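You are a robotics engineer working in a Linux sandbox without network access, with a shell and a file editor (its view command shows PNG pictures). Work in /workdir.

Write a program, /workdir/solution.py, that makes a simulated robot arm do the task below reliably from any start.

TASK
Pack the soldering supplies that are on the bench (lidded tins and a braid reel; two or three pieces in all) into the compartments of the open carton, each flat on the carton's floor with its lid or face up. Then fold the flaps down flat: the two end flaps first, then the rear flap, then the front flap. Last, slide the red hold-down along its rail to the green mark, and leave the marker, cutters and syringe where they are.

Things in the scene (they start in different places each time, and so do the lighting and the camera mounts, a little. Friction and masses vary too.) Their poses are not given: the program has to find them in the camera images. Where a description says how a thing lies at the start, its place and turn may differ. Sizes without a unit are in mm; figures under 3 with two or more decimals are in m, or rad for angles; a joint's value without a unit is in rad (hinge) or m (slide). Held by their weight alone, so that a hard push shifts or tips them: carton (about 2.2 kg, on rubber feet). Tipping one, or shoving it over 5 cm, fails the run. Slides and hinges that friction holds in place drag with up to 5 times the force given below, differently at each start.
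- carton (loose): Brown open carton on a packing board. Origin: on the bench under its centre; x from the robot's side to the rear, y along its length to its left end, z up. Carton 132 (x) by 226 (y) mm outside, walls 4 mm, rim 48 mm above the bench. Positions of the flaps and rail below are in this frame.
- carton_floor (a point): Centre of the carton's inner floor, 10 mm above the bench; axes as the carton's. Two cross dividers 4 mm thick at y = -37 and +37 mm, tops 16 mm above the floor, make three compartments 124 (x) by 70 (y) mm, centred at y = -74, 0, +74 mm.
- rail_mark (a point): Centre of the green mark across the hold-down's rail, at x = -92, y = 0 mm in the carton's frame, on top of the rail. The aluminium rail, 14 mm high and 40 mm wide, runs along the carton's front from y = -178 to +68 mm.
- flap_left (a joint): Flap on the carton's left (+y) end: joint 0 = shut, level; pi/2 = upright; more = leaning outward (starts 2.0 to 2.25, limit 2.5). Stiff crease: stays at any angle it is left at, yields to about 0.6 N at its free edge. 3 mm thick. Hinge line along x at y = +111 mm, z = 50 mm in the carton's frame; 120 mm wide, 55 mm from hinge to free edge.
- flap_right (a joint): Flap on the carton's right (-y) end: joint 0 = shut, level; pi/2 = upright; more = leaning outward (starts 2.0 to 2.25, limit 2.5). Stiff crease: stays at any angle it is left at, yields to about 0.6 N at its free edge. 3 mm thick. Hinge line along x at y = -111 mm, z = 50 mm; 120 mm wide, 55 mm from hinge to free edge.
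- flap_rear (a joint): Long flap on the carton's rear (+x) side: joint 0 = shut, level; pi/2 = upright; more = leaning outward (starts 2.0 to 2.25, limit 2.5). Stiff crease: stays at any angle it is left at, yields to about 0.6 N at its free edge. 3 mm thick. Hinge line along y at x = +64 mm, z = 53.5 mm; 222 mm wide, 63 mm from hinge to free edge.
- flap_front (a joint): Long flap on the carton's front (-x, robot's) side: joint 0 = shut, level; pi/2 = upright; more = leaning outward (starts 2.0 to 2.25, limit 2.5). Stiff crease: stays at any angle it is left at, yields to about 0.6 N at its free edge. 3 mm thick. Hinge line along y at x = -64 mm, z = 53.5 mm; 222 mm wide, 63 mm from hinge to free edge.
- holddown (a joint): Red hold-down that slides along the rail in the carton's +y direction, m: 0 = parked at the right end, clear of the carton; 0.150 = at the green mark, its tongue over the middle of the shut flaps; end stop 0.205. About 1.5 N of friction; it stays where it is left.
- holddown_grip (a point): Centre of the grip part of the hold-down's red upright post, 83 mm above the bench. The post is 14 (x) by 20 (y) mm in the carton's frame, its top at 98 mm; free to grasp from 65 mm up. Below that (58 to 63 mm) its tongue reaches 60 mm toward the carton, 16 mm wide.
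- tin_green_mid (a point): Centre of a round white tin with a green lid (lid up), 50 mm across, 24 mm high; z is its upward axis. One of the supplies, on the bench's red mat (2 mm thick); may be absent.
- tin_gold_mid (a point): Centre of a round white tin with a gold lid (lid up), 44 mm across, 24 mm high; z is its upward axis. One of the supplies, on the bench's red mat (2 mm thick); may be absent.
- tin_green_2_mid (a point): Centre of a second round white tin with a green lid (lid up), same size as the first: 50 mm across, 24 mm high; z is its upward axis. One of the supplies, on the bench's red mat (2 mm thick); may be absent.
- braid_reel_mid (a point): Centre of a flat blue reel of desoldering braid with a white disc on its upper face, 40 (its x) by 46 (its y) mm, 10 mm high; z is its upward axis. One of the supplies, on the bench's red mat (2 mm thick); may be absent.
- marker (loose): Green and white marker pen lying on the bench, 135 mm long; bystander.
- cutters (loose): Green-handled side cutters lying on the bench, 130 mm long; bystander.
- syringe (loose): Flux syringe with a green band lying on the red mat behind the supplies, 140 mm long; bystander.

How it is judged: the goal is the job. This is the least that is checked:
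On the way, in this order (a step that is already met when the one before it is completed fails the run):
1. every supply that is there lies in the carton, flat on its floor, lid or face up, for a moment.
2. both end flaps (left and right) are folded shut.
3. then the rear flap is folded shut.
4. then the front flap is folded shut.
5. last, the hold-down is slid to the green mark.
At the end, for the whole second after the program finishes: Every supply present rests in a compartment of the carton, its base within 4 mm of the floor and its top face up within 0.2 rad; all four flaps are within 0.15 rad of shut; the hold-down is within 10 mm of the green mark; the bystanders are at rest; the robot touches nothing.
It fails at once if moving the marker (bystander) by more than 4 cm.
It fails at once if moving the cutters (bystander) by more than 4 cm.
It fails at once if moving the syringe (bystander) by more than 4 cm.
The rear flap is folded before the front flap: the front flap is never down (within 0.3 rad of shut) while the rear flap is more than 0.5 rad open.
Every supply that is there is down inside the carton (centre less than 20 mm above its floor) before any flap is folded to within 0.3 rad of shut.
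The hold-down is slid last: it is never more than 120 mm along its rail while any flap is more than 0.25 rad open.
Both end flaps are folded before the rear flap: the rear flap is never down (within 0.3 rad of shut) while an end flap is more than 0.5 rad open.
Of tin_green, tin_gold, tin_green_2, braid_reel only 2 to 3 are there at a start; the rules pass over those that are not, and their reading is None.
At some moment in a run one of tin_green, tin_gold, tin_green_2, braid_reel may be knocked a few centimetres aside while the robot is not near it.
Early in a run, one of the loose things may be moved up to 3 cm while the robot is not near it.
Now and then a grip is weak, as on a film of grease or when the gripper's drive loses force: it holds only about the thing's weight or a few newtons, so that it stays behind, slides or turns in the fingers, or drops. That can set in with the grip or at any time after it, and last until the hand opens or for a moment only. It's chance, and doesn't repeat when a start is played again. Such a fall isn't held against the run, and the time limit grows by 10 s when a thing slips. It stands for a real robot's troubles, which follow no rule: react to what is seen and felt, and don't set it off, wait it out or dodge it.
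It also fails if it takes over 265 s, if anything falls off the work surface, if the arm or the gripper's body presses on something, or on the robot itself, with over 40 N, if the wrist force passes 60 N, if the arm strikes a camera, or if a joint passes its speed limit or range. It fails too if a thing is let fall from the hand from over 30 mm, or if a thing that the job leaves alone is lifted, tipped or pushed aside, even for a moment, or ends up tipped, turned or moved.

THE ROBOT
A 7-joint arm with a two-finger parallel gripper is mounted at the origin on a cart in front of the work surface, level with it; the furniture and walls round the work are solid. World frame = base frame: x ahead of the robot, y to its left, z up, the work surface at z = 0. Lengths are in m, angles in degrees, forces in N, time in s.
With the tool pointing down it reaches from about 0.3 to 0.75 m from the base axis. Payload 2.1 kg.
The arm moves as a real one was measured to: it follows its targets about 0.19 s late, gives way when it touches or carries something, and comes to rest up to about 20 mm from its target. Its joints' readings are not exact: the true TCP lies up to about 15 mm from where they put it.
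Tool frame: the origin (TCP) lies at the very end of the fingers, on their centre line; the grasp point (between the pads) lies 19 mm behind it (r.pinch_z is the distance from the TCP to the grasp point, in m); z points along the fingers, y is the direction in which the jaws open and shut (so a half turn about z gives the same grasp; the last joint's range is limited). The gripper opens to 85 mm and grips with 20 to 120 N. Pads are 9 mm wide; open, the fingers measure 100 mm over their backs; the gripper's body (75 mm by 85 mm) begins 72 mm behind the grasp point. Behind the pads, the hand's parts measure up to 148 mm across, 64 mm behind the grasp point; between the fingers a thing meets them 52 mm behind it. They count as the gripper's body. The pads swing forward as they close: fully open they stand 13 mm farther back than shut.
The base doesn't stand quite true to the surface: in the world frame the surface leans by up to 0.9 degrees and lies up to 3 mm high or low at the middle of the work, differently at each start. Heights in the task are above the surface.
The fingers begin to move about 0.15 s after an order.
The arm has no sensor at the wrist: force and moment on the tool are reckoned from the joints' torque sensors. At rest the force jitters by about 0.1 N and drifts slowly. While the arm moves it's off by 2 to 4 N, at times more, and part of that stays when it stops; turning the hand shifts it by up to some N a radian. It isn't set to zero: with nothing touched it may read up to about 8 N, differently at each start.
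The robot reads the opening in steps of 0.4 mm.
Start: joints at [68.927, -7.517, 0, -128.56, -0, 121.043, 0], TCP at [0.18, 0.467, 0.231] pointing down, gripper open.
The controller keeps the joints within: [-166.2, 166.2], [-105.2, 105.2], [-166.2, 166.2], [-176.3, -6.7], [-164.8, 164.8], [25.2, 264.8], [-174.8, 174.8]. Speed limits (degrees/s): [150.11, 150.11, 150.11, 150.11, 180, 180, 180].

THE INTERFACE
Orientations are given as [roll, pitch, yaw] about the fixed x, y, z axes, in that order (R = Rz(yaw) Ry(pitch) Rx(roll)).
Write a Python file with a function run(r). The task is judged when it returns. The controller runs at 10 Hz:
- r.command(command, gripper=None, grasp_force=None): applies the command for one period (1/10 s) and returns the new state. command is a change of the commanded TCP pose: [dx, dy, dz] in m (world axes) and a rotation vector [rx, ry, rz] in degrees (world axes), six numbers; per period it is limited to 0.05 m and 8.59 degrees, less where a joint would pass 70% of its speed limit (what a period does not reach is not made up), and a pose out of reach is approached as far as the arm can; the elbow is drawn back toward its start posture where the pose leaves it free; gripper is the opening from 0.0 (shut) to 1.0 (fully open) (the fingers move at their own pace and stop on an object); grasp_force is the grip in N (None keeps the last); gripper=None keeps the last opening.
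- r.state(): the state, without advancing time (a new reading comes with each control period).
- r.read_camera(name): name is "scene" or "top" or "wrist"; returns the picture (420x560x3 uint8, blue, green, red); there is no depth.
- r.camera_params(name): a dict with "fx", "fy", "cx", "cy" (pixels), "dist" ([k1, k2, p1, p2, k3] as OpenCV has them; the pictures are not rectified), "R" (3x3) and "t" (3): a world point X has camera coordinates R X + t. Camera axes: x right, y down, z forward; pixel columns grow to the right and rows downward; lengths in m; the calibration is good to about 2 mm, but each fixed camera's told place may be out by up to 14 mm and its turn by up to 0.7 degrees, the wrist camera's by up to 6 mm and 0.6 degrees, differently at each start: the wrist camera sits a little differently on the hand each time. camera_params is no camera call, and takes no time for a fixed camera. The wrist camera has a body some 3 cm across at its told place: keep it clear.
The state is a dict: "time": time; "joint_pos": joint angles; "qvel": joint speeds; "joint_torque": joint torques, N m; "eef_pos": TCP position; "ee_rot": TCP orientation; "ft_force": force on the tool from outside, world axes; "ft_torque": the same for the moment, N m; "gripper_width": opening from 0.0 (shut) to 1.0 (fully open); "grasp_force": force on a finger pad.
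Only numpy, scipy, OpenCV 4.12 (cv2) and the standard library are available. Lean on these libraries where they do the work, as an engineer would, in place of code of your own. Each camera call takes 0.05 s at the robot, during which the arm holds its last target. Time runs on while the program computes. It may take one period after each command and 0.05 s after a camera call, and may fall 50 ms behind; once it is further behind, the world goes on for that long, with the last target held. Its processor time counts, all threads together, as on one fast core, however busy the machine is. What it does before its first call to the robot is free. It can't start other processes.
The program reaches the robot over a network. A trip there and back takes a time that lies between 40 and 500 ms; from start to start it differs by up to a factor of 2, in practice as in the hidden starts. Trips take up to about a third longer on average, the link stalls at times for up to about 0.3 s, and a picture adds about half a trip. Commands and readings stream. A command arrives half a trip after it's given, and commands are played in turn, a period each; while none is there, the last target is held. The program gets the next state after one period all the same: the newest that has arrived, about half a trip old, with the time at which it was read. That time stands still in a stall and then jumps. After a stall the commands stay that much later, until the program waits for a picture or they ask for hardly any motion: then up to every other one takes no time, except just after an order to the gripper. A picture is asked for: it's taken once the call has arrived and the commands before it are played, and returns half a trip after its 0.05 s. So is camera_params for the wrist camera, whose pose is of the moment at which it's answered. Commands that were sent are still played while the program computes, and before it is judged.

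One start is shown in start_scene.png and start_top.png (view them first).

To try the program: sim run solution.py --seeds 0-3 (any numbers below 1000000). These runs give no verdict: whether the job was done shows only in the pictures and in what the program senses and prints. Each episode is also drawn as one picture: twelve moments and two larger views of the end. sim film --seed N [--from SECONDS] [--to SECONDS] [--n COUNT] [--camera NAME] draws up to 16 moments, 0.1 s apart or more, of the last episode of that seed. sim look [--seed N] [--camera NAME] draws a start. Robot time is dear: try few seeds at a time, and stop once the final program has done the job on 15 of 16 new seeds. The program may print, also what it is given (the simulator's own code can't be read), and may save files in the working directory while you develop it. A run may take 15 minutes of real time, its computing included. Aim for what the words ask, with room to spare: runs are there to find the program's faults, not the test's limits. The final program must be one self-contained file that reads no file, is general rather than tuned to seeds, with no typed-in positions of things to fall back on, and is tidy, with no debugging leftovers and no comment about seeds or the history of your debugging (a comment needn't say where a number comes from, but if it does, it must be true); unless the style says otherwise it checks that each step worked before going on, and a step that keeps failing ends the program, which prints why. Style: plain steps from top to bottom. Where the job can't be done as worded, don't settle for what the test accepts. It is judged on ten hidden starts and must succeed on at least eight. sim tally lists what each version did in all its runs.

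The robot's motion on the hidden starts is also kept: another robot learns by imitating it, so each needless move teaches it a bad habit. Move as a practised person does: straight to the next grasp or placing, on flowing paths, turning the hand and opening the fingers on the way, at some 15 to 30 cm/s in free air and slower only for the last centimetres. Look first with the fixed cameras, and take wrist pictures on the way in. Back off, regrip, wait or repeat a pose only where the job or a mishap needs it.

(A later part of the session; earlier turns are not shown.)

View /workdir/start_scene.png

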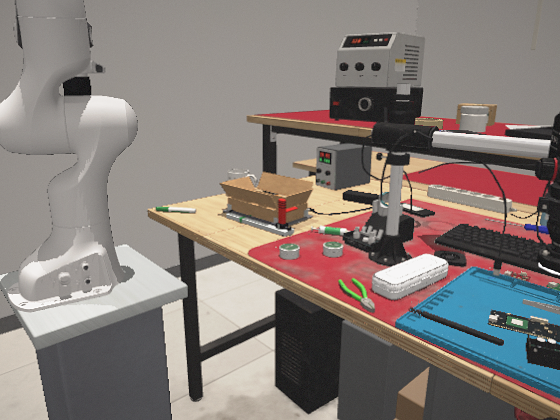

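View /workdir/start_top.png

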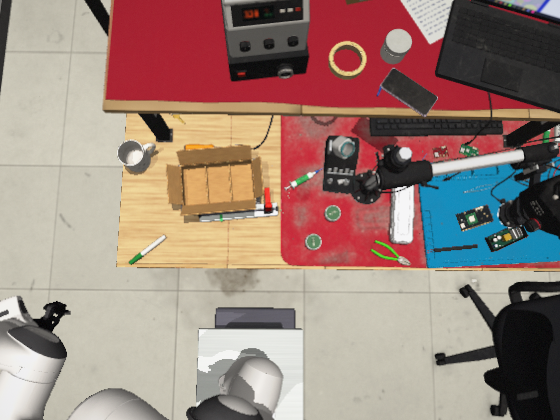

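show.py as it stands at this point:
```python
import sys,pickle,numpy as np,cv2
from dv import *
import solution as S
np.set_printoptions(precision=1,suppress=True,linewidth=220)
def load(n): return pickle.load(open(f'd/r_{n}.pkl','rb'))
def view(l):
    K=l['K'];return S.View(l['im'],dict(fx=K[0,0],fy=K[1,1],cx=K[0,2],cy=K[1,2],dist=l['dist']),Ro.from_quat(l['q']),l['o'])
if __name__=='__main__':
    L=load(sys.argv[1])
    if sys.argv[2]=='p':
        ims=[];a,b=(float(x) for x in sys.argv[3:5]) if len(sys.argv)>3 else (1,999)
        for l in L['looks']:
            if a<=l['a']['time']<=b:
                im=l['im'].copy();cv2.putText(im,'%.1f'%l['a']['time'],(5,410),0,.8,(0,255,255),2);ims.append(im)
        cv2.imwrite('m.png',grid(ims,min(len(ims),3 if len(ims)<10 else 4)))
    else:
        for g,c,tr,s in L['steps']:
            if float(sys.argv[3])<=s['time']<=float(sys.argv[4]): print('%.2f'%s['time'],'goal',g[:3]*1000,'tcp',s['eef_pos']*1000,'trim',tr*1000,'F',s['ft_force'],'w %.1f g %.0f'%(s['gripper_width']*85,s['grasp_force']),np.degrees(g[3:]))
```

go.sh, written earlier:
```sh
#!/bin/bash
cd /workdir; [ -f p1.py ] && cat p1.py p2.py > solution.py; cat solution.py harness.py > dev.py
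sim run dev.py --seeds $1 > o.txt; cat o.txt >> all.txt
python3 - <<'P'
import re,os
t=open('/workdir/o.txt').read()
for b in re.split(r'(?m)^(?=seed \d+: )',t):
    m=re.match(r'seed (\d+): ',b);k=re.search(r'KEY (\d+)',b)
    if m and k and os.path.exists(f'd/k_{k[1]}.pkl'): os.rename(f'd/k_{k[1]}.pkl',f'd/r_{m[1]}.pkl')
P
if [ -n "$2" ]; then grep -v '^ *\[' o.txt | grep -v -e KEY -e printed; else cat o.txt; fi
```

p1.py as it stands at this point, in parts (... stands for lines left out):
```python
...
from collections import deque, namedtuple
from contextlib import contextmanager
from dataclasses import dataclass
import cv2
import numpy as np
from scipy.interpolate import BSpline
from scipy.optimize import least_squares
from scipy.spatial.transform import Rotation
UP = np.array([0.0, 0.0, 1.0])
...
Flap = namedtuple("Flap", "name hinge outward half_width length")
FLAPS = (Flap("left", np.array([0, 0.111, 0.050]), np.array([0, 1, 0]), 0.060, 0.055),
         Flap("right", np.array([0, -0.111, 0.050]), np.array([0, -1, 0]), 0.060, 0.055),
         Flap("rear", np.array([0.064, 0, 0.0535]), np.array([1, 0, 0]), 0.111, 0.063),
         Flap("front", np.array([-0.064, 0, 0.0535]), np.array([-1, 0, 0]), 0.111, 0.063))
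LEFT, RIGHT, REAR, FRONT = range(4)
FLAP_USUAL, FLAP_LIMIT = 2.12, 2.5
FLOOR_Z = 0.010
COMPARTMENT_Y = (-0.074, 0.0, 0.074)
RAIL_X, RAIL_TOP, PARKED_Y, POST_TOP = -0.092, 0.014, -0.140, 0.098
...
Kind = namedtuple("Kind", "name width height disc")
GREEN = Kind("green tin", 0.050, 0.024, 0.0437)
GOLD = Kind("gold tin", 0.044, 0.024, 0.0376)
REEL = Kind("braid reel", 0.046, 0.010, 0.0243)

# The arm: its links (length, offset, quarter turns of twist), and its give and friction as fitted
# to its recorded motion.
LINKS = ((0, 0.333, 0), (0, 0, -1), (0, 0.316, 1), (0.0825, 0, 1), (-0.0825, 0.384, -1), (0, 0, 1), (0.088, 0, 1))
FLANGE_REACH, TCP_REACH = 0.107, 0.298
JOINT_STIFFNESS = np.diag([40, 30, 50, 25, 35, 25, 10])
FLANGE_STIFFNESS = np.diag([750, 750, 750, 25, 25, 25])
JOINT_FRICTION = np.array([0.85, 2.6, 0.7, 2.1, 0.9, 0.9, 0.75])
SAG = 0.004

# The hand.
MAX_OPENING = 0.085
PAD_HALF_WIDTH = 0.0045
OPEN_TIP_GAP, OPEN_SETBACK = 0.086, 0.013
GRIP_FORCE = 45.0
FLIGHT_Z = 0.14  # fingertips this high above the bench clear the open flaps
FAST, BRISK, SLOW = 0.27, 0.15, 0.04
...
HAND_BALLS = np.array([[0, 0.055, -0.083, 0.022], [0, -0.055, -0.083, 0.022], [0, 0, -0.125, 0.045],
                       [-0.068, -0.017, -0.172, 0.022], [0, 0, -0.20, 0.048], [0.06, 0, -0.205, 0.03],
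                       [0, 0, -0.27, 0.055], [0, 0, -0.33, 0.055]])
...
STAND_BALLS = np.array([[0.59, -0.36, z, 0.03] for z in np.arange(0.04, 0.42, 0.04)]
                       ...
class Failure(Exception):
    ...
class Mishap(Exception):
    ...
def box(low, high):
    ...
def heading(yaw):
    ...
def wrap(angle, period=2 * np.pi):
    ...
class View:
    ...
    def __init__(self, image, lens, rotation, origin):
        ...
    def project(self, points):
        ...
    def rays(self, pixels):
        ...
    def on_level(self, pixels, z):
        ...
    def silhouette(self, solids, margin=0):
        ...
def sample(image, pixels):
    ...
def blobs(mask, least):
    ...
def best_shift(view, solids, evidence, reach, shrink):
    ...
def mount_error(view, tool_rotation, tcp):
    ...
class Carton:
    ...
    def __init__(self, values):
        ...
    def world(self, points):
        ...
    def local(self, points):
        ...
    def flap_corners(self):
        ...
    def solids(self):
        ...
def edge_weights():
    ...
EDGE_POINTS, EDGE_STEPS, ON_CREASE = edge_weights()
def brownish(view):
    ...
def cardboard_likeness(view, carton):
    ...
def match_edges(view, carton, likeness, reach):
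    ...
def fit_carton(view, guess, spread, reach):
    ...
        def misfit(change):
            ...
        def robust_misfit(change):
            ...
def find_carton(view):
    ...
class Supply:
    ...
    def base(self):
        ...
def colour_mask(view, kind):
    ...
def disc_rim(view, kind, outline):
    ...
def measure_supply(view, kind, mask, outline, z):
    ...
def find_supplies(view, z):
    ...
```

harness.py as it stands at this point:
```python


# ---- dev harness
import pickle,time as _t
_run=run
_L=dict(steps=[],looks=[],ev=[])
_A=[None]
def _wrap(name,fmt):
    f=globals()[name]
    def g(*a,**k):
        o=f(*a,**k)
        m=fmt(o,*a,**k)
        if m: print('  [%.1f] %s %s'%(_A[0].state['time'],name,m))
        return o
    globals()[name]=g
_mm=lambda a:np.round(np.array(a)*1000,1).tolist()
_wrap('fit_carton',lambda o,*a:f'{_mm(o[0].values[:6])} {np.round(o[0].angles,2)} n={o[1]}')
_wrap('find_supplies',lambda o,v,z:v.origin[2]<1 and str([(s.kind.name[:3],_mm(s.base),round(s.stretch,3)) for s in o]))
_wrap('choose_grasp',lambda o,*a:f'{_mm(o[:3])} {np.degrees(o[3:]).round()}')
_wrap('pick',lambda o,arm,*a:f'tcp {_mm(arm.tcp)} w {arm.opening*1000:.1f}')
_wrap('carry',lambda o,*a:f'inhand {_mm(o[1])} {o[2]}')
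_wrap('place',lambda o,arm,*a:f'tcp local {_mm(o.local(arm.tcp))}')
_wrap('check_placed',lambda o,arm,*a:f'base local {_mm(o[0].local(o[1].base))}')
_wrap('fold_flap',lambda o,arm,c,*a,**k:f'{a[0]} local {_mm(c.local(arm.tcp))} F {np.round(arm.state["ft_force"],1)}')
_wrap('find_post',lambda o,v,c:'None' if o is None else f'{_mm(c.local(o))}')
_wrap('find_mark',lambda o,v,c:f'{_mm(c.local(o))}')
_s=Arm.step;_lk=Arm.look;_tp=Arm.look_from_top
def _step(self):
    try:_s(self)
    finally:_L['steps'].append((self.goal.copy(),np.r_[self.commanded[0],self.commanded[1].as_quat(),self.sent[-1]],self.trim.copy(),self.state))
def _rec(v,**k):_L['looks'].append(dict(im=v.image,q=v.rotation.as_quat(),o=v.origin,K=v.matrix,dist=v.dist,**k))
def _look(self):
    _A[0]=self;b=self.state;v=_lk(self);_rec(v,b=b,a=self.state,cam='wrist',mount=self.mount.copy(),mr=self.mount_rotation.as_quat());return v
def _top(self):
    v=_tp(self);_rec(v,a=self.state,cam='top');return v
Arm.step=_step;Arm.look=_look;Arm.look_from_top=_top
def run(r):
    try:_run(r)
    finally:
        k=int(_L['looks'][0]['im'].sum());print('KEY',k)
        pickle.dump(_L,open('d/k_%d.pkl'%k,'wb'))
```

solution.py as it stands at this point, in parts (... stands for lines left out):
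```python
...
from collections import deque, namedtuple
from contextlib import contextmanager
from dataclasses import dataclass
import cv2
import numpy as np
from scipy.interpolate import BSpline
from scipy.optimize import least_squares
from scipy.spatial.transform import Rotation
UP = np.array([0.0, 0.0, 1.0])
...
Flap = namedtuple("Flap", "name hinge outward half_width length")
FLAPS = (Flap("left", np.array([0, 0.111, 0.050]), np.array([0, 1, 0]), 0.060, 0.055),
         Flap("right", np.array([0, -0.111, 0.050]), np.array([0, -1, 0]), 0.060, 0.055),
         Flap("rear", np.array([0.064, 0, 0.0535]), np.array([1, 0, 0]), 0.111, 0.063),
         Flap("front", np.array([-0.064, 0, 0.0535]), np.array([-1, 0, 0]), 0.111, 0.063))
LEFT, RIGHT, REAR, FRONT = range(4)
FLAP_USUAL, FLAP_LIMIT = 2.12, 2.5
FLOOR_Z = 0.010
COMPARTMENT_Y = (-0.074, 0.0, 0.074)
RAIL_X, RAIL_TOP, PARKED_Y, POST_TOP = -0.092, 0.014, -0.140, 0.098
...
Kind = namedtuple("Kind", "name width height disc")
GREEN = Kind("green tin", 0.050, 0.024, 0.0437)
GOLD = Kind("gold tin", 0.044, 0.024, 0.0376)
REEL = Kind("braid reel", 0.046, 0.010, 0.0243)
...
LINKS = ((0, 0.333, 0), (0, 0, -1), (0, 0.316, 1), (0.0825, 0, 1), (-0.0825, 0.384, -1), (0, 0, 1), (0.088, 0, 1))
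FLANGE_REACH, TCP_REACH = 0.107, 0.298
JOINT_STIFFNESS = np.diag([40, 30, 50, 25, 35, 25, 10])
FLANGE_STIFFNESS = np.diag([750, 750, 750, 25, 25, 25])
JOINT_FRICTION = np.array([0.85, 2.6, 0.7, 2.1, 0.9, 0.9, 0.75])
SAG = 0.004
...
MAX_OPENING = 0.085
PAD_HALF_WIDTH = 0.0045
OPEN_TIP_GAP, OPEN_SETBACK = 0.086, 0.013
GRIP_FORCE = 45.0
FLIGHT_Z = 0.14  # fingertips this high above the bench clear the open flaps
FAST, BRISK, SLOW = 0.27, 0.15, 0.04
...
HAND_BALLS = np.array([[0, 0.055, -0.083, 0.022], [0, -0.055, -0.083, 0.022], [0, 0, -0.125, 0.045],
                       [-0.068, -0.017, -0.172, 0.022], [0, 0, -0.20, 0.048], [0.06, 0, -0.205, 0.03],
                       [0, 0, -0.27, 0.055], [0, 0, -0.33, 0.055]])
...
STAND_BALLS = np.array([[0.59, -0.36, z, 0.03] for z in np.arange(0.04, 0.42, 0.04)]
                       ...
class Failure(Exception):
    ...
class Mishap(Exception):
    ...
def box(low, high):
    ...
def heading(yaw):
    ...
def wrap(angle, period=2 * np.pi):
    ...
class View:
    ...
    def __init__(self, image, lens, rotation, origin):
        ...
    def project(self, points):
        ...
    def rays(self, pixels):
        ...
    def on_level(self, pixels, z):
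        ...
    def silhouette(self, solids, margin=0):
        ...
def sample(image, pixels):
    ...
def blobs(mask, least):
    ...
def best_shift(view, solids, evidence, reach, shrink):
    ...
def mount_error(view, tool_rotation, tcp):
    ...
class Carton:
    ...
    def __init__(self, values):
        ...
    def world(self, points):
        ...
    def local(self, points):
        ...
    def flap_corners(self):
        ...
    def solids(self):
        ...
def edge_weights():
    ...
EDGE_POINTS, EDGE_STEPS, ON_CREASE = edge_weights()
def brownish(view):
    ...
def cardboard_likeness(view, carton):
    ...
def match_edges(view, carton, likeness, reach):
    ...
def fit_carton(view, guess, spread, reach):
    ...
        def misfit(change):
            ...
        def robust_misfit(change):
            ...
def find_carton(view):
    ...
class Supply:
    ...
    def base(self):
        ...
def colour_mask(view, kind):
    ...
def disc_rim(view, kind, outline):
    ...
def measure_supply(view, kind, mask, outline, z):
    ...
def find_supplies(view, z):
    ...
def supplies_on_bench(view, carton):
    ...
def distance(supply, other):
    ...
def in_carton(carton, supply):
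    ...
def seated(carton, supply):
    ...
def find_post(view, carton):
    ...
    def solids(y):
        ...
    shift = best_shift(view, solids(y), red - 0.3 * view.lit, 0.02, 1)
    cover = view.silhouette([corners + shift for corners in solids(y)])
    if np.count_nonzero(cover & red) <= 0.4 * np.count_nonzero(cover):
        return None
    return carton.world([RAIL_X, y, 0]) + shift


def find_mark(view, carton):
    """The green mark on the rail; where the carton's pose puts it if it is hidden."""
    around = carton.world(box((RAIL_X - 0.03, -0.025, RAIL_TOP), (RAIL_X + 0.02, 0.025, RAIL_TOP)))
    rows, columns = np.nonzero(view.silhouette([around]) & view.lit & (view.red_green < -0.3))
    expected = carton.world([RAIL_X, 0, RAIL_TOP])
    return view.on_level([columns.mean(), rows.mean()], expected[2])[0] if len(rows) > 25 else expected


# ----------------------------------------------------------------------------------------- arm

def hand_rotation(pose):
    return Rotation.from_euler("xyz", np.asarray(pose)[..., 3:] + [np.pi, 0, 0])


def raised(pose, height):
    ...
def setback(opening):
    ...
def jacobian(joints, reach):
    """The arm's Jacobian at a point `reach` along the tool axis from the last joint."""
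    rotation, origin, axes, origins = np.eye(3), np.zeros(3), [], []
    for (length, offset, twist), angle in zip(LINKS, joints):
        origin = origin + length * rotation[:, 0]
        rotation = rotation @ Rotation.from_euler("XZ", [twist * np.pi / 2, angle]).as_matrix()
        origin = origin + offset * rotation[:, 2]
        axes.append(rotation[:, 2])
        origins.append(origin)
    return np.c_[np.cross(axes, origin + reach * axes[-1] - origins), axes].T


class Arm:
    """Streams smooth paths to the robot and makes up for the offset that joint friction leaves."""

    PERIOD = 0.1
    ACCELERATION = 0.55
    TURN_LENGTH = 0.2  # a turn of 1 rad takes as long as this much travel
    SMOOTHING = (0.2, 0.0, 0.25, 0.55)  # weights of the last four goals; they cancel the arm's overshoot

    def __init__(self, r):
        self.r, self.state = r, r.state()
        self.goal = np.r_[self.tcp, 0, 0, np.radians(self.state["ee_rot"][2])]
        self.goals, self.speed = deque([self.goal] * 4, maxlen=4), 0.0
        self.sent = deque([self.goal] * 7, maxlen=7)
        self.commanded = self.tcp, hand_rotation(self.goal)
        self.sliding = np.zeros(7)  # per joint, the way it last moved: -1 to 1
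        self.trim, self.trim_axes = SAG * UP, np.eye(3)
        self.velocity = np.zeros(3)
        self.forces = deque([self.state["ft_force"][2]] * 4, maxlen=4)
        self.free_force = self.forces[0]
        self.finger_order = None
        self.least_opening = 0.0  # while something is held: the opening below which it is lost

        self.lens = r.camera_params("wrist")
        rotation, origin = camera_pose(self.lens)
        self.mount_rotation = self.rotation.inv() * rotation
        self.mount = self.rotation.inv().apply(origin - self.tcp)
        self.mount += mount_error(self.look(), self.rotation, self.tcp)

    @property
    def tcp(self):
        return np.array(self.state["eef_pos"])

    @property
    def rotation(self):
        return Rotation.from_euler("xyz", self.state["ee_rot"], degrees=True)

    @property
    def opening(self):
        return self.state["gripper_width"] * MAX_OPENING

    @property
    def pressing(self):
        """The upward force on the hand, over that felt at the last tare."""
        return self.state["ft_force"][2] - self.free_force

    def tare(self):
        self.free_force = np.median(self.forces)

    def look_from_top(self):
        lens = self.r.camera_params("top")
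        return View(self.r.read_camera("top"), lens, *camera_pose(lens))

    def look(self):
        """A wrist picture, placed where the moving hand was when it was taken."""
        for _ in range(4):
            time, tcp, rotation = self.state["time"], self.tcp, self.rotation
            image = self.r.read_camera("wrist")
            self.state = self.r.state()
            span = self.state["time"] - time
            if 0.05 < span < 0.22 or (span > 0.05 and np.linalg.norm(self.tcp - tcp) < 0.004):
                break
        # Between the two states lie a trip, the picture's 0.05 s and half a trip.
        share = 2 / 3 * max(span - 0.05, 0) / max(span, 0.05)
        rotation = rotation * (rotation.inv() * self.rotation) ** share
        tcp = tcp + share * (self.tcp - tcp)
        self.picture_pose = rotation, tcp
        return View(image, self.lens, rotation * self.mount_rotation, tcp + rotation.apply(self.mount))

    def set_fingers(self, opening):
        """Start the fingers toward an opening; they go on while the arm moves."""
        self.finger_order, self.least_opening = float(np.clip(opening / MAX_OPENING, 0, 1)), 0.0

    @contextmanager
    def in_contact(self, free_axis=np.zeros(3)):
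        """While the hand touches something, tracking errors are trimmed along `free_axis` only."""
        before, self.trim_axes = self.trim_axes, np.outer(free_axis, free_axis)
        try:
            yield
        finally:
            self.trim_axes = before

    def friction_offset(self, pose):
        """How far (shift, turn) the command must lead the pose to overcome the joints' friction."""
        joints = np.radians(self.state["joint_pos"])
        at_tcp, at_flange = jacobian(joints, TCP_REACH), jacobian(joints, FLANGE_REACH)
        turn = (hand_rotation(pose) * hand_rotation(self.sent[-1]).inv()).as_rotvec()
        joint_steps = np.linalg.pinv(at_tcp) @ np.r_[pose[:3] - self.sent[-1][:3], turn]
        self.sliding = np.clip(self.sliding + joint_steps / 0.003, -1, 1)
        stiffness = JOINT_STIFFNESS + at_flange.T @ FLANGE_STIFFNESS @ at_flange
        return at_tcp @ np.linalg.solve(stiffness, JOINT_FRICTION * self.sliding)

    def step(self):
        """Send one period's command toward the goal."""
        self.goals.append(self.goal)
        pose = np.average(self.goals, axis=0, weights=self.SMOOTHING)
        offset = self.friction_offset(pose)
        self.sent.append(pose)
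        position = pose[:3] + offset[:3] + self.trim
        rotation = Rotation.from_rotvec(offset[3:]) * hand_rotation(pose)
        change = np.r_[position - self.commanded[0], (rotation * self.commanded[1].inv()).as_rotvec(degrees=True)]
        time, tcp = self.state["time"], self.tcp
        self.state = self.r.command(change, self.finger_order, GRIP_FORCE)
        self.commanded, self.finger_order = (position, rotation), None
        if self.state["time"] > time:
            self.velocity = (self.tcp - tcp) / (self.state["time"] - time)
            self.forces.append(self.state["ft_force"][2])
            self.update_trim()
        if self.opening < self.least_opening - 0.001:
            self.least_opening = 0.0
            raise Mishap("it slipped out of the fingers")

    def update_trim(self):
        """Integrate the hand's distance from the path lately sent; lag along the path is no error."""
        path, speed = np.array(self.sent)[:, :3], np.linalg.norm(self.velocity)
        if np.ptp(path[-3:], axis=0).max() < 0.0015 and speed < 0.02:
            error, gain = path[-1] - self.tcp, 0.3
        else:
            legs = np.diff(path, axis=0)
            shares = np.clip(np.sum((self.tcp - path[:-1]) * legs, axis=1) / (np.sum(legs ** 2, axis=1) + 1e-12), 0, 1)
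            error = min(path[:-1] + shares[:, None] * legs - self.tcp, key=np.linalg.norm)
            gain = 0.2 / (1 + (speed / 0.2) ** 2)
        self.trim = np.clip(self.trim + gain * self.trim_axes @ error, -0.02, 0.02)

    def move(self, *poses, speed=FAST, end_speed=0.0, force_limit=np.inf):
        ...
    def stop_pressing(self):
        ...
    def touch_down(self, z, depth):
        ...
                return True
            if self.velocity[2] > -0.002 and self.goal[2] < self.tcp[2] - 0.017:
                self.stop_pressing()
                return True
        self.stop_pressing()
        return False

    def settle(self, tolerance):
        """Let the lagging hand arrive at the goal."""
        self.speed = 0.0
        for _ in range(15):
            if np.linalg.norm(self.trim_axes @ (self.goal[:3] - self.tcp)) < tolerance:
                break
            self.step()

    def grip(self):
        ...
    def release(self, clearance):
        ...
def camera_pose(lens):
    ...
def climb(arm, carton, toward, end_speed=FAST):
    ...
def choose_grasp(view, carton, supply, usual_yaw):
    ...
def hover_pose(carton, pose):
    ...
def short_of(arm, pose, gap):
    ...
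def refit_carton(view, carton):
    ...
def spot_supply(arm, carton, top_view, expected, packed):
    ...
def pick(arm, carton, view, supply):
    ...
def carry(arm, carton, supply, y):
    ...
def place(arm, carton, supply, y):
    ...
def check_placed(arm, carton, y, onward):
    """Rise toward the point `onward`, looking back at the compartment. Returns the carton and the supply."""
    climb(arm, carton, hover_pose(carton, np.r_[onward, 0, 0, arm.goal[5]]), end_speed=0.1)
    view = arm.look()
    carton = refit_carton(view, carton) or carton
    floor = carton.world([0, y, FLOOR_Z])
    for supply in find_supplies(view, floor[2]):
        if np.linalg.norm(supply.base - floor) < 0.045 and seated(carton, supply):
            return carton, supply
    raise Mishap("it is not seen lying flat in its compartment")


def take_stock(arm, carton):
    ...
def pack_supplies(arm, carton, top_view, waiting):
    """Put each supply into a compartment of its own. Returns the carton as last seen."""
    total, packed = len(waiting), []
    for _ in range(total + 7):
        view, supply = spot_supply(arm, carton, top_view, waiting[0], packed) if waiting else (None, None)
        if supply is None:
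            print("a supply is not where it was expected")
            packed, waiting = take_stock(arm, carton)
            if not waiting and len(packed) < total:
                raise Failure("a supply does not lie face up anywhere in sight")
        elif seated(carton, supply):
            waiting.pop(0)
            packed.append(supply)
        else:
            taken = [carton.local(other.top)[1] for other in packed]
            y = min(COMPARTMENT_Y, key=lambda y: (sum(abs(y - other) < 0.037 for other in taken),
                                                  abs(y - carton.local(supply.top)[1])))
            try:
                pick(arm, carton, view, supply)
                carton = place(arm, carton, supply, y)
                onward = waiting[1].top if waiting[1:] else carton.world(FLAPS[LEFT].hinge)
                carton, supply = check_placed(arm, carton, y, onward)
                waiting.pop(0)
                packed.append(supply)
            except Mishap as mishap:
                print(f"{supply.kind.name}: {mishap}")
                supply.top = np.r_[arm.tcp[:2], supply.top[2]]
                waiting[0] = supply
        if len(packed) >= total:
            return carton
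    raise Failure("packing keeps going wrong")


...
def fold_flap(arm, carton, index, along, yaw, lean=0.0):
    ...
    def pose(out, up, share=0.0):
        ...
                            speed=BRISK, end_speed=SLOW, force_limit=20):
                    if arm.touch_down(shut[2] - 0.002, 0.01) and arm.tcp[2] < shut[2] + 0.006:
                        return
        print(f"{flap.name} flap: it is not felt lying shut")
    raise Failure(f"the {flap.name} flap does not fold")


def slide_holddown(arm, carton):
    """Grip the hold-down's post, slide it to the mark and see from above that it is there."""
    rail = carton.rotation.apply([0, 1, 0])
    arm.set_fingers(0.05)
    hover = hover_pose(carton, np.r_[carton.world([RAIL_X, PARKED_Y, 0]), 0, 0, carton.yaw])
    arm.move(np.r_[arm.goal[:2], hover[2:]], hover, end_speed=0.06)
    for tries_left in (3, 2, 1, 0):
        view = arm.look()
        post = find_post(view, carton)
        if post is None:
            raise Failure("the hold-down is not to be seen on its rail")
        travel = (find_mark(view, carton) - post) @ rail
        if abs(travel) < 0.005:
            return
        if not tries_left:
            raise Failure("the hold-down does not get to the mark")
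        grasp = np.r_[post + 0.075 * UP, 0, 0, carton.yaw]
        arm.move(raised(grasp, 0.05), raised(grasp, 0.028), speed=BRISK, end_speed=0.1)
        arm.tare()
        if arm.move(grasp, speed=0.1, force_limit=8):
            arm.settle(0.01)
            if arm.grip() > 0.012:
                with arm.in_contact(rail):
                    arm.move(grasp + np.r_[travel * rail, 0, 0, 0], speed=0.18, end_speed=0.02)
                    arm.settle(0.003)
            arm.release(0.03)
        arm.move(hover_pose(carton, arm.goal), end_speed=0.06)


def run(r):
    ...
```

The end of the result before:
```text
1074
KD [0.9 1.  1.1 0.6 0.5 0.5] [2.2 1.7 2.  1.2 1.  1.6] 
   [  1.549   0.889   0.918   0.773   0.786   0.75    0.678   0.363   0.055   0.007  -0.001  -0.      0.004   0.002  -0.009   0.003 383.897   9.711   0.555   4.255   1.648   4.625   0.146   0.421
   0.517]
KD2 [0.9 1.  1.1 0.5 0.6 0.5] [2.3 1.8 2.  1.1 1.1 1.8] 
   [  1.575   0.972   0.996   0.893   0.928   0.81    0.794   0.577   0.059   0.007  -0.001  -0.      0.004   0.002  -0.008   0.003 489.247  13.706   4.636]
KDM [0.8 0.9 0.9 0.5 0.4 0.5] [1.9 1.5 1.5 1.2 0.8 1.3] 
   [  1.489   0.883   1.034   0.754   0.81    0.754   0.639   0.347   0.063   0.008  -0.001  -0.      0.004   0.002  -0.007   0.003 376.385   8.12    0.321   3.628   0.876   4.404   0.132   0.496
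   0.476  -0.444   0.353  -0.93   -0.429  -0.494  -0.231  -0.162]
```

```bash
cd /workdir; python3 - <<'E'
s=open('p1.py').read()
s=s.replace("np.diag([750, 750, 750, 25, 25, 25])","np.diag([490, 490, 490, 14, 14, 14])")
s=s.replace("[0.85, 2.6, 0.7, 2.1, 0.9, 0.9, 0.75])","[0.95, 1.0, 0.85, 0.9, 0.8, 0.78, 0.55])\nJOINT_DRAG = np.array([0, 4.6, 0, 4.6, 0, 0, 0])")
open('p1.py','w').write(s)
s=open('p2.py').read()
s=s.replace("""        return at_tcp @ np.linalg.solve(stiffness, JOINT_FRICTION * self.sliding)
""","""        torque = JOINT_FRICTION * self.sliding + JOINT_DRAG * joint_steps / self.PERIOD
        return at_tcp @ np.linalg.solve(stiffness, torque)
""")
s=s.replace("gain = 0.2 / (1 + (speed / 0.2) ** 2)","gain = 0.12 / (1 + (speed / 0.2) ** 2)")
s=s.replace("""            if 0.05 < span < 0.22 or (span > 0.05 and np.linalg.norm(self.tcp - tcp) < 0.004):
                break
""","""            if span > 0.05:
                # When the link stalls, the moment of the picture is in doubt and it is taken again.
                self.usual_span = min(self.usual_span, span)
                if np.linalg.norm(self.tcp - tcp) * (1 - self.usual_span / span) < 0.004:
                    break
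""")
s=s.replace("""        self.lens = r.camera_params("wrist")
""","""        self.usual_span = np.inf
        self.lens = r.camera_params("wrist")
""")
s=s.replace('''    def in_contact(self, free_axis=np.zeros(3)):
        """While the hand touches something, tracking errors are trimmed along `free_axis` only."""
        before, self.trim_axes = self.trim_axes, np.outer(free_axis, free_axis)
        try:
            yield
        finally:
            self.trim_axes = before
''','''    def in_contact(self):
        """While the hand touches something it gives way, and that is not trimmed away."""
        before, self.trimming = self.trimming, False
        try:
            yield
        finally:
            self.trimming = before
''').replace("self.trim, self.trim_axes = SAG * UP, np.eye(3)","self.trim, self.trimming = SAG * UP, True").replace("gain * self.trim_axes @ error, -0.02, 0.02)","gain * error, -0.015, 0.015)").replace("self.trim_axes @ (self.goal[:3] - self.tcp)","self.goal[:3] - self.tcp")
s=s.replace("""            self.update_trim()
""","""            if self.trimming:
                self.update_trim()
""")
s=s.replace('''    def settle(self''','''    def drag_to(self, point, axis):
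        """Creep along an axis until the hand, held back by what it drags, is about to reach the point."""
        for _ in range(25):
            lead = (self.goal[:3] - point) @ axis
            if (point - self.tcp) @ axis < self.LAG * max(self.velocity @ axis, 0) or lead > 0.025:
                break
            self.goal = self.goal + np.r_[SLOW * self.PERIOD * axis, 0, 0, 0]
            self.step()
        self.speed = 0.0

    def settle(self''').replace("    ACCELERATION = 0.55\n","    LAG = 0.3  # s by which the readings trail the goal\n    ACCELERATION = 0.55\n")
a=s.index('def find_mark');b=s.index('# ----------------------------------------------------------------------------------------- arm')
s=s[:a]+'''def find_mark(view, carton):
    """The green mark on the rail, or None."""
    around = carton.world(box((RAIL_X - 0.035, -0.06, RAIL_TOP), (RAIL_X + 0.025, 0.06, RAIL_TOP)))
    rows, columns = np.nonzero(view.silhouette([around]) & view.lit & (view.red_green < -0.25))
    if len(rows) < 20:
        return None
    return view.on_level([columns.mean(), rows.mean()], around[:, 2].mean())[0]


'''+s[b:]
a=s.index('def slide_holddown');b=s.index('def run(r)')
s=s[:a]+'''def push_post(arm, carton, post, travel):
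    """Grip the hold-down's post and take it `travel` along the rail."""
    grasp = np.r_[post + 0.075 * UP, 0, 0, carton.yaw]
    arm.move(raised(grasp, 0.05), raised(grasp, 0.028), speed=BRISK, end_speed=0.1)
    arm.tare()
    if not arm.move(grasp, speed=0.1, force_limit=8):
        return
    arm.settle(0.01)
    if arm.grip() > 0.012:
        axis = carton.rotation.apply([0, np.sign(travel), 0])
        target = arm.tcp + abs(travel) * axis
        # Bearing down on the post keeps the carton's feet from sliding with it.
        start = raised(grasp, -0.016)
        with arm.in_contact():
            arm.move(start, start + np.r_[max(abs(travel) - 0.006, 0) * axis, 0, 0, 0], speed=0.18, end_speed=SLOW)
            arm.drag_to(target, axis)
            arm.goal = raised(arm.goal, 0.016)
            arm.step()
            arm.goal = np.r_[target[:2], arm.goal[2:]]
            arm.step()
    arm.release(0.03)


def slide_holddown(arm, carton):
    """Slide the hold-down to the mark, and see from above that it is there."""
    arm.set_fingers(0.05)
    hover = hover_pose(carton, np.r_[carton.world([RAIL_X, PARKED_Y, 0]), 0, 0, carton.yaw])
    arm.move(np.r_[arm.goal[:2], hover[2:]], hover, end_speed=0.06)
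    for tries_left in (4, 3, 2, 1, 0):
        view = arm.look()
        post, mark = find_post(view, carton), find_mark(view, carton)
        if post is None or mark is None:
            print("the hold-down or its mark is not to be seen")
            arm.move(hover_pose(carton, np.r_[carton.world([RAIL_X, -0.05, 0]), 0, 0, carton.yaw]))
            continue
        travel = carton.local(mark)[1] - carton.local(post)[1]
        if abs(travel) < 0.005:
            return
        if tries_left:
            push_post(arm, carton, post, travel)
            arm.move(hover_pose(carton, arm.goal), end_speed=0.06)
    raise Failure("the hold-down does not get to the mark")


'''+s[b:]
s=s.replace('''looking back at the compartment. Returns the carton and the supply."""''','''looking back at the compartment. Returns the supply seen in it."""''').replace("            return carton, supply\n    raise Mishap","            return supply\n    raise Mishap").replace("carton, supply = check_placed","supply = check_placed")
open('p2.py','w').write(s)
s=open('harness.py').read().replace("""_wrap('find_mark',lambda o,v,c:f'{_mm(c.local(o))}')""","""_wrap('find_mark',lambda o,v,c:'None' if o is None else f'{_mm(c.local(o))}')""").replace("lambda o,arm,*a:f'base local {_mm(o[0].local(o[1].base))}'","lambda o,arm,c,*a:f'base local {_mm(c.local(o.base))}'");open('harness.py','w').write(s)
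E
./go.sh 6-7 | grep -v -e find_supplies;  python3 show.py 6 s 3.5 6; python3 show.py 6 s 30.5 36
```

```text
seed 6: ran (39.03 s, 0.2 s of it while the program computed)
  peaks (forces smoothed over 0.04 s; joint_speed as a share of its limit): {'wrist_N': 17.95, 'joint_speed': 0.43}
  printed:
      [0.1] fit_carton [587.7, 122.3, -0.3, -0.1, 0.1, 24.6] [2.14 2.06 2.11 2.04] n=152
      [0.1] choose_grasp [383.5, -262.5, 6.5] [ 0.  0. 90.]
      [3.6] choose_grasp [382.6, -263.9, 11.9] [ 0.  0. 90.]
      [5.3] pick tcp [379.9, -262.8, 9.5] w 41.1
      [7.5] fit_carton [593.0, 112.2, 4.9, -5.8, 3.6, 2.3] [2.14 2.04 2.15 2.06] n=92
      [7.5] carry inhand [-1.7, 0.2, -0.1] True
      [9.3] place tcp local [0.6, -73.6, 10.7]
      [10.3] fit_carton [592.6, 112.3, 3.8, -8.1, 5.7, 2.2] [2.14 2.04 2.15 2.06] n=87
      [10.3] check_placed base local [1.5, -77.1, 9.5]
      [10.3] choose_grasp [459.1, -114.5, 5.5] [ 0.  0. 90.]
      [11.3] choose_grasp [460.4, -119.1, 11.6] [ 0.  0. 90.]
      [13.0] pick tcp [461.2, -118.4, 9.9] w 47.3
      [15.0] fit_carton [593.5, 112.5, 4.5, -7.9, 3.9, 1.2] [2.14 2.04 2.17 2.07] n=120
      [15.0] carry inhand [0.8, 0.3, 1.9] True
      [16.7] place tcp local [0.4, -2.2, 12.9]
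      [17.9] fit_carton [593.8, 113.4, 4.5, -6.4, 2.3, 2.2] [2.16 2.09 2.18 2.06] n=127
      [17.9] check_placed base local [2.0, -3.0, 10.3]
      [20.4] fold_flap 0 local [0.6, 79.1, 52.5] F [-5.6  4.6 15.4]
      [23.3] fold_flap 1 local [10.5, -75.4, 50.7] F [-7.  -0.5 20.2]
      [26.1] fold_flap 2 local [18.6, -30.0, 54.8] F [-4.4  1.  15.1]
      [29.5] fold_flap 3 local [-20.7, -40.3, 55.0] F [-3.6 -1.2 10.6]
      [30.7] find_post [-96.3, -142.4, -0.0]
      [30.7] find_mark [-96.6, 1.6, 14.0]
      [34.3] find_post [-96.7, -17.6, 0.0]
      [34.3] find_mark [-96.2, 6.8, 14.1]
      [37.7] find_post [-97.6, 2.4, -0.0]
      [37.7] find_mark [-112.4, 7.3, 14.0]
    done
    KEY 58277537
seed 7: ran (40.74 s, 0.22 s of it while the program computed)
  peaks (forces smoothed over 0.04 s; joint_speed as a share of its limit): {'wrist_N': 16.96, 'joint_speed': 0.43}
  printed:
      [0.2] fit_carton [561.7, 111.6, -0.6, -0.1, -0.0, -64.9] [2.01 2.03 2.14 2.13] n=151
      [0.2] choose_grasp [397.7, -272.7, 5.5] [ 0.  0. 90.]
      [3.6] choose_grasp [390.7, -280.8, 6.0] [ 0.  0. 90.]
      [5.4] pick tcp [390.6, -279.8, 4.8] w 47.3
      [7.7] fit_carton [561.9, 99.6, 7.0, 1.7, -0.1, -78.4] [2.01 2.03 2.16 2.11] n=86
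      [7.7] carry inhand [-2.6, -0.1, -1.7] True
      [9.4] place tcp local [0.6, -71.0, 9.6]
      [10.5] fit_carton [562.1, 100.5, 5.6, 4.6, 0.0, -77.8] [2.01 2.03 2.16 2.1 ] n=88
      [10.5] check_placed base local [0.6, -74.7, 9.3]
      [10.5] choose_grasp [431.7, -174.9, -1.8] [ 0.  0. 75.]
      [11.7] choose_grasp [428.3, -182.3, 2.3] [ 0.  0. 75.]
      [13.8] pick tcp [431.6, -182.4, 2.7] w 43.0
      [16.3] fit_carton [563.1, 100.0, 6.9, 5.1, -4.3, -80.8] [2.01 2.02 2.19 2.12] n=126
      [16.3] carry inhand [-0.6, 0.1, -2.1] True
      [18.1] place tcp local [0.5, -0.8, 7.5]
      [19.1] fit_carton [563.3, 101.6, 5.6, 7.8, -7.5, -79.0] [2.02 2.06 2.19 2.11] n=97
      [19.1] check_placed base local [0.9, -2.3, 6.7]
      [21.6] fold_flap 0 local [0.2, 82.5, 51.5] F [-6.3  1.4 13. ]
      [24.6] fold_flap 1 local [9.0, -76.7, 50.5] F [-6.1 -3.5  8.8]
      [27.6] fold_flap 2 local [20.6, -30.0, 54.4] F [-3.6 -2.9  9.9]
      [31.2] fold_flap 3 local [-20.0, -37.6, 53.9] F [-5.4 -2.  13.5]
      [32.4] find_post [-95.6, -142.4, 0.0]
      [32.4] find_mark [-95.4, 4.3, 14.0]
      [36.1] find_post [-96.0, -12.1, 0.0]
      [36.1] find_mark [-94.4, 4.4, 14.0]
      [39.4] find_post [-96.8, 4.8, 0.0]
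      [39.4] find_mark [-110.7, 4.3, 14.0]
    done
    KEY 59042584
seed 6 drawn, picture: /workdir/pics/film_45_6.png
seed 7 drawn, picture: /workdir/pics/film_45_7.png
2 run
3.66 goal [ 380.4 -252.5  127. ] tcp [ 379.1 -236.4  139.8] trim [0.1 0.4 1.3] F [-1.7  0.9 -0.2] w 69.9 g 0 [ 0.  0. 90.]
3.76 goal [ 381.3 -257.3  108.6] tcp [ 380.2 -240.6  137.7] trim [-0.1  0.1  1.5] F [-2.   2.1  0.7] w 69.9 g 0 [ 0.  0. 90.]
3.86 goal [ 382.  -260.7   88.9] tcp [ 382.1 -243.5  132.7] trim [-0.5 -0.3  1.7] F [-2.3  2.3  0.1] w 69.9 g 0 [ 0.  0. 90.]
3.96 goal [ 382.4 -262.8   69.2] tcp [ 384.1 -247.6  123.4] trim [-0.9 -0.6  1.8] F [-1.2  3.1 -0.2] w 69.9 g 0 [ 0.  0. 90.]
4.06 goal [ 382.6 -263.6   54.2] tcp [ 385.2 -251.3  109.4] trim [-1.2 -1.   1.9] F [-1.5  2.5  1.4] w 69.9 g 0 [ 0.  0. 90.]
4.16 goal [ 382.6 -263.8   43.7] tcp [ 385.3 -254.7   92.3] trim [-1.5 -1.3  1.9] F [-1.4  1.8  1.3] w 69.9 g 0 [ 0.  0. 90.]
4.26 goal [ 382.6 -263.9   39.4] tcp [ 384.5 -258.4   74.3] trim [-1.6 -1.5  1.9] F [-1.5  2.   0.6] w 69.9 g 0 [ 0.  0. 90.]
4.36 goal [ 382.6 -263.9   31.4] tcp [ 382.6 -261.6   57.7] trim [-1.6 -1.6  2. ] F [-1.3  2.5  0.3] w 69.9 g 0 [ 0.  0. 90.]
4.46 goal [ 382.6 -263.9   23.4] tcp [ 380.3 -263.6   44.5] trim [-1.4 -1.6  2. ] F [-1.4  1.6 -0.8] w 69.9 g 0 [ 0.  0. 90.]
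4.56 goal [ 382.6 -263.9   16.4] tcp [ 378.7 -264.9   34.6] trim [-1.1 -1.5  2. ] F [-1.2  1.2  0.1] w 69.9 g 0 [ 0.  0. 90.]
4.66 goal [ 382.6 -263.9   13. ] tcp [ 377.7 -265.7   26.8] trim [-0.6 -1.3  2. ] F [-2.2  0.6  0.5] w 69.9 g 0 [ 0.  0. 90.]
4.76 goal [ 382.6 -263.9   11.9] tcp [ 377.1 -265.9   20.7] trim [ 0.  -1.1  2. ] F [-2.7  0.7  0.5] w 69.9 g 0 [ 0.  0. 90.]
4.86 goal [ 382.6 -263.9   11.9] tcp [ 377.  -265.6   15.9] trim [ 0.7 -0.9  2. ] F [-2.5  1.3  0.1] w 69.9 g 0 [ 0.  0. 90.]
4.96 goal [ 382.6 -263.9   11.9] tcp [ 377.2 -264.8   12.7] trim [ 0.7 -0.9  2. ] F [-2.8  1.3  0. ] w 69.9 g 0 [ 0.  0. 90.]
5.06 goal [ 382.6 -263.9   11.9] tcp [ 378.  -263.8   11. ] trim [ 0.7 -0.9  2. ] F [-3.   1.3  0.5] w 69.5 g 0 [ 0.  0. 90.]
5.16 goal [ 382.6 -263.9   11.9] tcp [ 378.8 -263.     9.9] trim [ 0.7 -0.9  2. ] F [-3.2  1.1 -0.1] w 55.3 g 0 [ 0.  0. 90.]
5.26 goal [ 382.6 -263.9   11.9] tcp [ 379.9 -262.8    9.5] trim [ 0.7 -0.9  2. ] F [-5.5  1.6  9.7] w 41.1 g 45 [ 0.  0. 90.]
5.36 goal [ 382.7 -263.8   17.4] tcp [ 381.7 -263.3   10.1] trim [ 0.8 -0.9  2.2] F [-3.8  1.6 -0.1] w 41.1 g 46 [ 0.  0. 90.]
5.46 goal [ 383.  -263.2   28.4] tcp [ 381.2 -263.6    9.8] trim [ 1.  -1.   2.4] F [-3.8  1.8 -0.2] w 41.1 g 46 [ 0.  0. 90.]
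5.56 goal [ 384.5 -261.1   44.7] tcp [ 379.2 -264.1   11.6] trim [ 1.4 -1.   2.5] F [-3.4  0.9 -1.1] w 41.1 g 46 [ 0.  0. 90.]
5.66 goal [ 388.2 -255.4   65.6] tcp [ 379.2 -263.    17.5] trim [ 1.7 -1.   2.5] F [-1.6  1.  -1.6] w 41.1 g 46 [ 0.  0. 90.]
5.76 goal [ 395.9 -243.8   88.6] tcp [ 380.9 -260.7   28.3] trim [ 2.  -1.2  2.5] F [-3.2  2.3 -1.2] w 41.1 g 46 [ 0.   0.  90.1]
5.86 goal [ 406.7 -227.5  107.1] tcp [ 383.9 -256.    44.2] trim [ 2.1 -1.5  2.5] F [-2.3  0.9 -2.5] w 41.1 g 46 [ 0.   0.  90.2]
5.96 goal [ 419.6 -208.   120.6] tcp [ 389.  -247.3   64.2] trim [ 2.1 -1.8  2.6] F [-2.3  1.6 -2.1] w 41.1 g 46 [ 0.   0.  90.3]
30.57 goal [501.7 -27.6 144.5] tcp [519.7  -8.4 147.3] trim [0.8 0.2 1.8] F [ 0.9 -1.1  1. ] w 49.9 g 0 [0.  0.  0.1]
30.78 goal [499.1 -29.1 133.4] tcp [505.9 -24.3 145.7] trim [0.7 0.3 1.7] F [ 1.7 -1.   0.5] w 49.9 g 0 [0.  0.  0.1]
30.88 goal [497.6 -29.9 119. ] tcp [504.4 -25.1 143.9] trim [0.6 0.4 1.6] F [ 2.2 -0.5  1.4] w 49.9 g 0 [0.  0.  0.1]
30.98 goal [497.4 -30.  109. ] tcp [502.6 -25.4 139.9] trim [0.6 0.4 1.6] F [ 1.4 -0.2  2.6] w 49.9 g 0 [0.  0.  0.1]
31.08 goal [497.4 -30.   99. ] tcp [500.5 -26.9 131.8] trim [0.6 0.3 1.6] F [ 0.1 -0.1  2.1] w 49.9 g 0 [0.  0.  0.1]
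31.18 goal [497.4 -30.   89.4] tcp [499.1 -28.7 121.2] trim [0.5 0.2 1.6] F [ 0.5 -0.4  1.7] w 49.9 g 0 [0.  0.  0.1]
31.28 goal [497.4 -30.   83.8] tcp [498.5 -29.5 109.7] trim [0.5 0.2 1.6] F [ 0.2 -1.4  1.8] w 49.9 g 0 [0.  0.  0.1]
31.38 goal [497.4 -30.   81. ] tcp [498.2 -30.4  98.4] trim [0.4 0.3 1.6] F [ 0.  -0.7  1.2] w 49.9 g 0 [0.  0.  0.1]
31.48 goal [497.4 -30.   81. ] tcp [498.  -31.1  89.1] trim [0.4 0.4 1.6] F [-0.2 -0.4  0.8] w 49.9 g 0 [0.  0.  0.1]
31.58 goal [497.4 -30.   81. ] tcp [498.  -31.6  82.9] trim [0.4 0.4 1.6] F [-0.7 -1.3  0.1] w 49.9 g 0 [0.  0.  0.1]
31.68 goal [497.4 -30.   81. ] tcp [498.2 -31.6  79.7] trim [0.4 0.4 1.6] F [-0.2 -1.  -0.5] w 49.6 g 0 [0.  0.  0.1]
31.78 goal [497.4 -30.   81. ] tcp [498.4 -31.5  78.8] trim [0.4 0.4 1.6] F [-0.7 -1.2 -0.1] w 35.3 g 0 [0.  0.  0.1]
31.88 goal [497.4 -30.   81. ] tcp [498.6 -31.   78.8] trim [0.4 0.4 1.6] F [-2.6  2.9  4. ] w 20.4 g 3 [0.  0.  0.1]
31.98 goal [497.4 -30.   81. ] tcp [498.6 -30.5  79.1] trim [0.4 0.4 1.6] F [-2.4 -1.   2.3] w 18.1 g 45 [0.  0.  0.1]
32.08 goal [497.4 -27.   76.6] tcp [498.6 -30.5  79.1] trim [0.4 0.4 1.6] F [-2.5 -1.4  3.1] w 18.1 g 45 [0.  0.  0.1]
32.18 goal [497.3 -16.9  72.5] tcp [498.6 -30.4  79.1] trim [0.4 0.4 1.6] F [-2.8 -2.2  3.4] w 18.1 g 45 [0.  0.  0.1]
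32.28 goal [497.3  -0.7  69.4] tcp [498.7 -30.1  79.1] trim [0.4 0.4 1.6] F [-3.7 -6.4  5.1] w 18.1 g 46 [0.  0.  0.1]
32.38 goal [497.3  17.2  67.4] tcp [498.7 -29.   79. ] trim [0.4 0.4 1.6] F [-5.3 -8.4  9.2] w 18.1 g 46 [0.  0.  0.1]
32.48 goal [497.3  35.1  66.1] tcp [498.8 -24.   78.9] trim [0.4 0.4 1.6] F [-7.3 -8.8 13.4] w 18.1 g 46 [0.  0.  0.1]
32.58 goal [497.3  53.1  65.1] tcp [498.8 -14.1  78.9] trim [0.4 0.4 1.6] F [-7.  -8.4 13.8] w 18.1 g 46 [0.  0.  0.1]
32.68 goal [497.2  71.1  64.5] tcp [498.9   0.4  78.9] trim [0.4 0.4 1.6] F [-6.5 -9.4 15.1] w 18.1 g 47 [0.  0.  0.1]
32.78 goal [497.2  86.9  64.2] tcp [498.8  18.5  79. ] trim [0.4 0.4 1.6] F [-3.3 -8.2 13.6] w 18.1 g 46 [0.  0.  0.1]
32.88 goal [497.2  98.   64. ] tcp [498.7  37.9  79.1] trim [0.4 0.4 1.6] F [-1.1 -7.2 11. ] w 18.1 g 46 [0.  0.  0.1]
32.98 goal [497.2 105.   63.9] tcp [498.7  55.9  79.2] trim [0.4 0.4 1.6] F [ 0.6 -7.4  9.5] w 18.1 g 46 [0.  0.  0.1]
33.08 goal [497.2 108.   63.9] tcp [498.9  70.9  79.2] trim [0.4 0.4 1.6] F [-0.4 -8.4 10.5] w 18.1 g 46 [0.  0.  0.1]
33.18 goal [497.2 108.   79.9] tcp [499.   82.4  79.3] trim [0.4 0.4 1.6] F [-2.7 -6.9 10.6] w 18.1 g 46 [0.  0.  0.1]
33.28 goal [498.4 113.5  79.9] tcp [498.8  89.9  79.5] trim [0.4 0.4 1.6] F [ 2.8 -7.4  1.2] w 18.1 g 45 [0.  0.  0.1]
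33.38 goal [498.4 113.5  79.9] tcp [498.3  93.2  79.6] trim [0.4 0.4 1.6] F [ 3.1 -7.6 -1.5] w 18.1 g 45 [0.  0.  0.1]
33.48 goal [498.4 113.5  79.9] tcp [497.8  95.2  79.6] trim [0.4 0.4 1.6] F [ 3.7 -8.2 -3.8] w 18.4 g 32 [0.  0.  0.1]
33.58 goal [498.4 113.5  79.9] tcp [497.  100.2  79.1] trim [0.4 0.4 1.6] F [ 1.5 -2.6  0.5] w 32.7 g 0 [0.  0.  0.1]
33.68 goal [498.4 113.5  85.4] tcp [496.4 107.8  80.3] trim [0.5 0.6 1.3] F [ 0.2 -1.6  0.6] w 47.3 g 0 [0.  0.  0.1]
33.78 goal [498.4 113.5  96.4] tcp [496.  110.4  80.8] trim [0.8 0.9 1.2] F [ 0.9 -4.2  0.2] w 48.0 g 1 [0.  0.  0.1]
33.88 goal [498.4 113.5 112.9] tcp [495.9 110.2  81.4] trim [1.  1.1 1. ] F [ 0.5 -3.9  0. ] w 48.0 g 1 [0.  0.  0.1]
33.98 goal [498.4 113.5 127.8] tcp [496.2 110.2  84.4] trim [1.3 1.5 1. ] F [ 0.2 -2.6 -0.6] w 48.0 g 1 [0.  0.  0.1]
34.08 goal [498.4 113.5 138.1] tcp [496.2 110.4  91.5] trim [1.5 1.8 1. ] F [ 1.4 -4.6 -2.4] w 48.0 g 2 [0.  0.  0.1]
34.18 goal [498.4 113.5 144.5] tcp [496.5 110.6 102.4] trim [1.7 2.1 1. ] F [ 1.6 -2.  -1.1] w 48.0 g 0 [0.  0.  0.1]
34.40 goal [497.7 105.2 136.7] tcp [501.4 115.2 133.2] trim [1.5 2.  1. ] F [3. 0. 1.] w 48.0 g 0 [0.  0.  0.1]
34.50 goal [497.1  97.5 123.9] tcp [501.7 115.4 139.7] trim [1.1 1.8 0.6] F [ 2.2 -0.1  0.7] w 48.0 g 0 [0.  0.  0.1]
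34.60 goal [496.9  94.9 112.1] tcp [501.  113.6 139.4] trim [0.8 1.8 0.3] F [2.4 0.6 0.8] w 48.0 g 0 [0.  0.  0.1]
34.70 goal [496.9  94.7 108. ] tcp [500.5 108.9 133.4] trim [0.5 1.6 0.5] F [1.9 0.9 1.9] w 48.0 g 0 [0.  0.  0.1]
34.80 goal [496.9  94.7  98. ] tcp [499.4 103.5 123.8] trim [0.3 1.3 0.6] F [ 0.1 -0.8 -0. ] w 48.0 g 0 [0.  0.  0.1]
34.90 goal [496.9  94.7  88.4] tcp [498.6  99.6 113.9] trim [0.2 1.1 0.6] F [ 0.4 -0.8 -0.1] w 48.0 g 0 [0.  0.  0.1]
35.00 goal [496.9  94.7  82.9] tcp [498.3  97.6 104.3] trim [0.1 0.8 0.7] F [-0.  -1.7  0.3] w 48.0 g 0 [0.  0.  0.1]
35.10 goal [496.9  94.7  80. ] tcp [498.   96.9  94.9] trim [-0.   0.6  0.7] F [ 0.5 -1.1  0.9] w 48.0 g 0 [0.  0.  0.1]
35.20 goal [496.9  94.7  80. ] tcp [497.7  96.8  87. ] trim [-0.1  0.4  0.7] F [ 0.2 -0.6  0.4] w 48.0 g 0 [0.  0.  0.1]
35.30 goal [496.9  94.7  80. ] tcp [497.6  96.7  81.4] trim [-0.1  0.4  0.7] F [ 0.3 -0.3 -0.1] w 48.0 g 0 [0.  0.  0.1]
35.40 goal [496.9  94.7  80. ] tcp [497.5  96.5  78.2] trim [-0.1  0.4  0.7] F [ 0.3  0.1 -0.4] w 47.6 g 0 [0.  0.  0.1]
35.50 goal [496.9  94.7  80. ] tcp [497.6  96.3  77.1] trim [-0.1  0.4  0.7] F [ 0.6  0.4 -0.2] w 33.4 g 0 [0.  0.  0.1]
35.60 goal [496.9  94.7  80. ] tcp [497.8  96.2  77.1] trim [-0.1  0.4  0.7] F [-1.5 -1.4  9.6] w 18.8 g 28 [0.  0.  0.1]
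35.70 goal [496.9  95.4  74.6] tcp [497.8  96.   77.3] trim [-0.1  0.4  0.7] F [-0.8  0.9  2.6] w 18.1 g 46 [0.  0.  0.1]
35.80 goal [496.8 102.   66.2] tcp [497.8  96.   77.3] trim [-0.1  0.4  0.7] F [-0.8  1.   2.3] w 18.1 g 46 [0.  0.  0.1]
35.90 goal [496.8 109.3  64.1] tcp [497.8  96.1  77.2] trim [-0.1  0.4  0.7] F [-1.7 -0.8  5.9] w 18.1 g 46 [0.  0.  0.1]
36.00 goal [496.8 113.1  63.9] tcp [497.7  96.3  77.2] trim [-0.1  0.4  0.7] F [-2.2 -4.1  7.9] w 18.1 g 46 [0.  0.  0.1]
```

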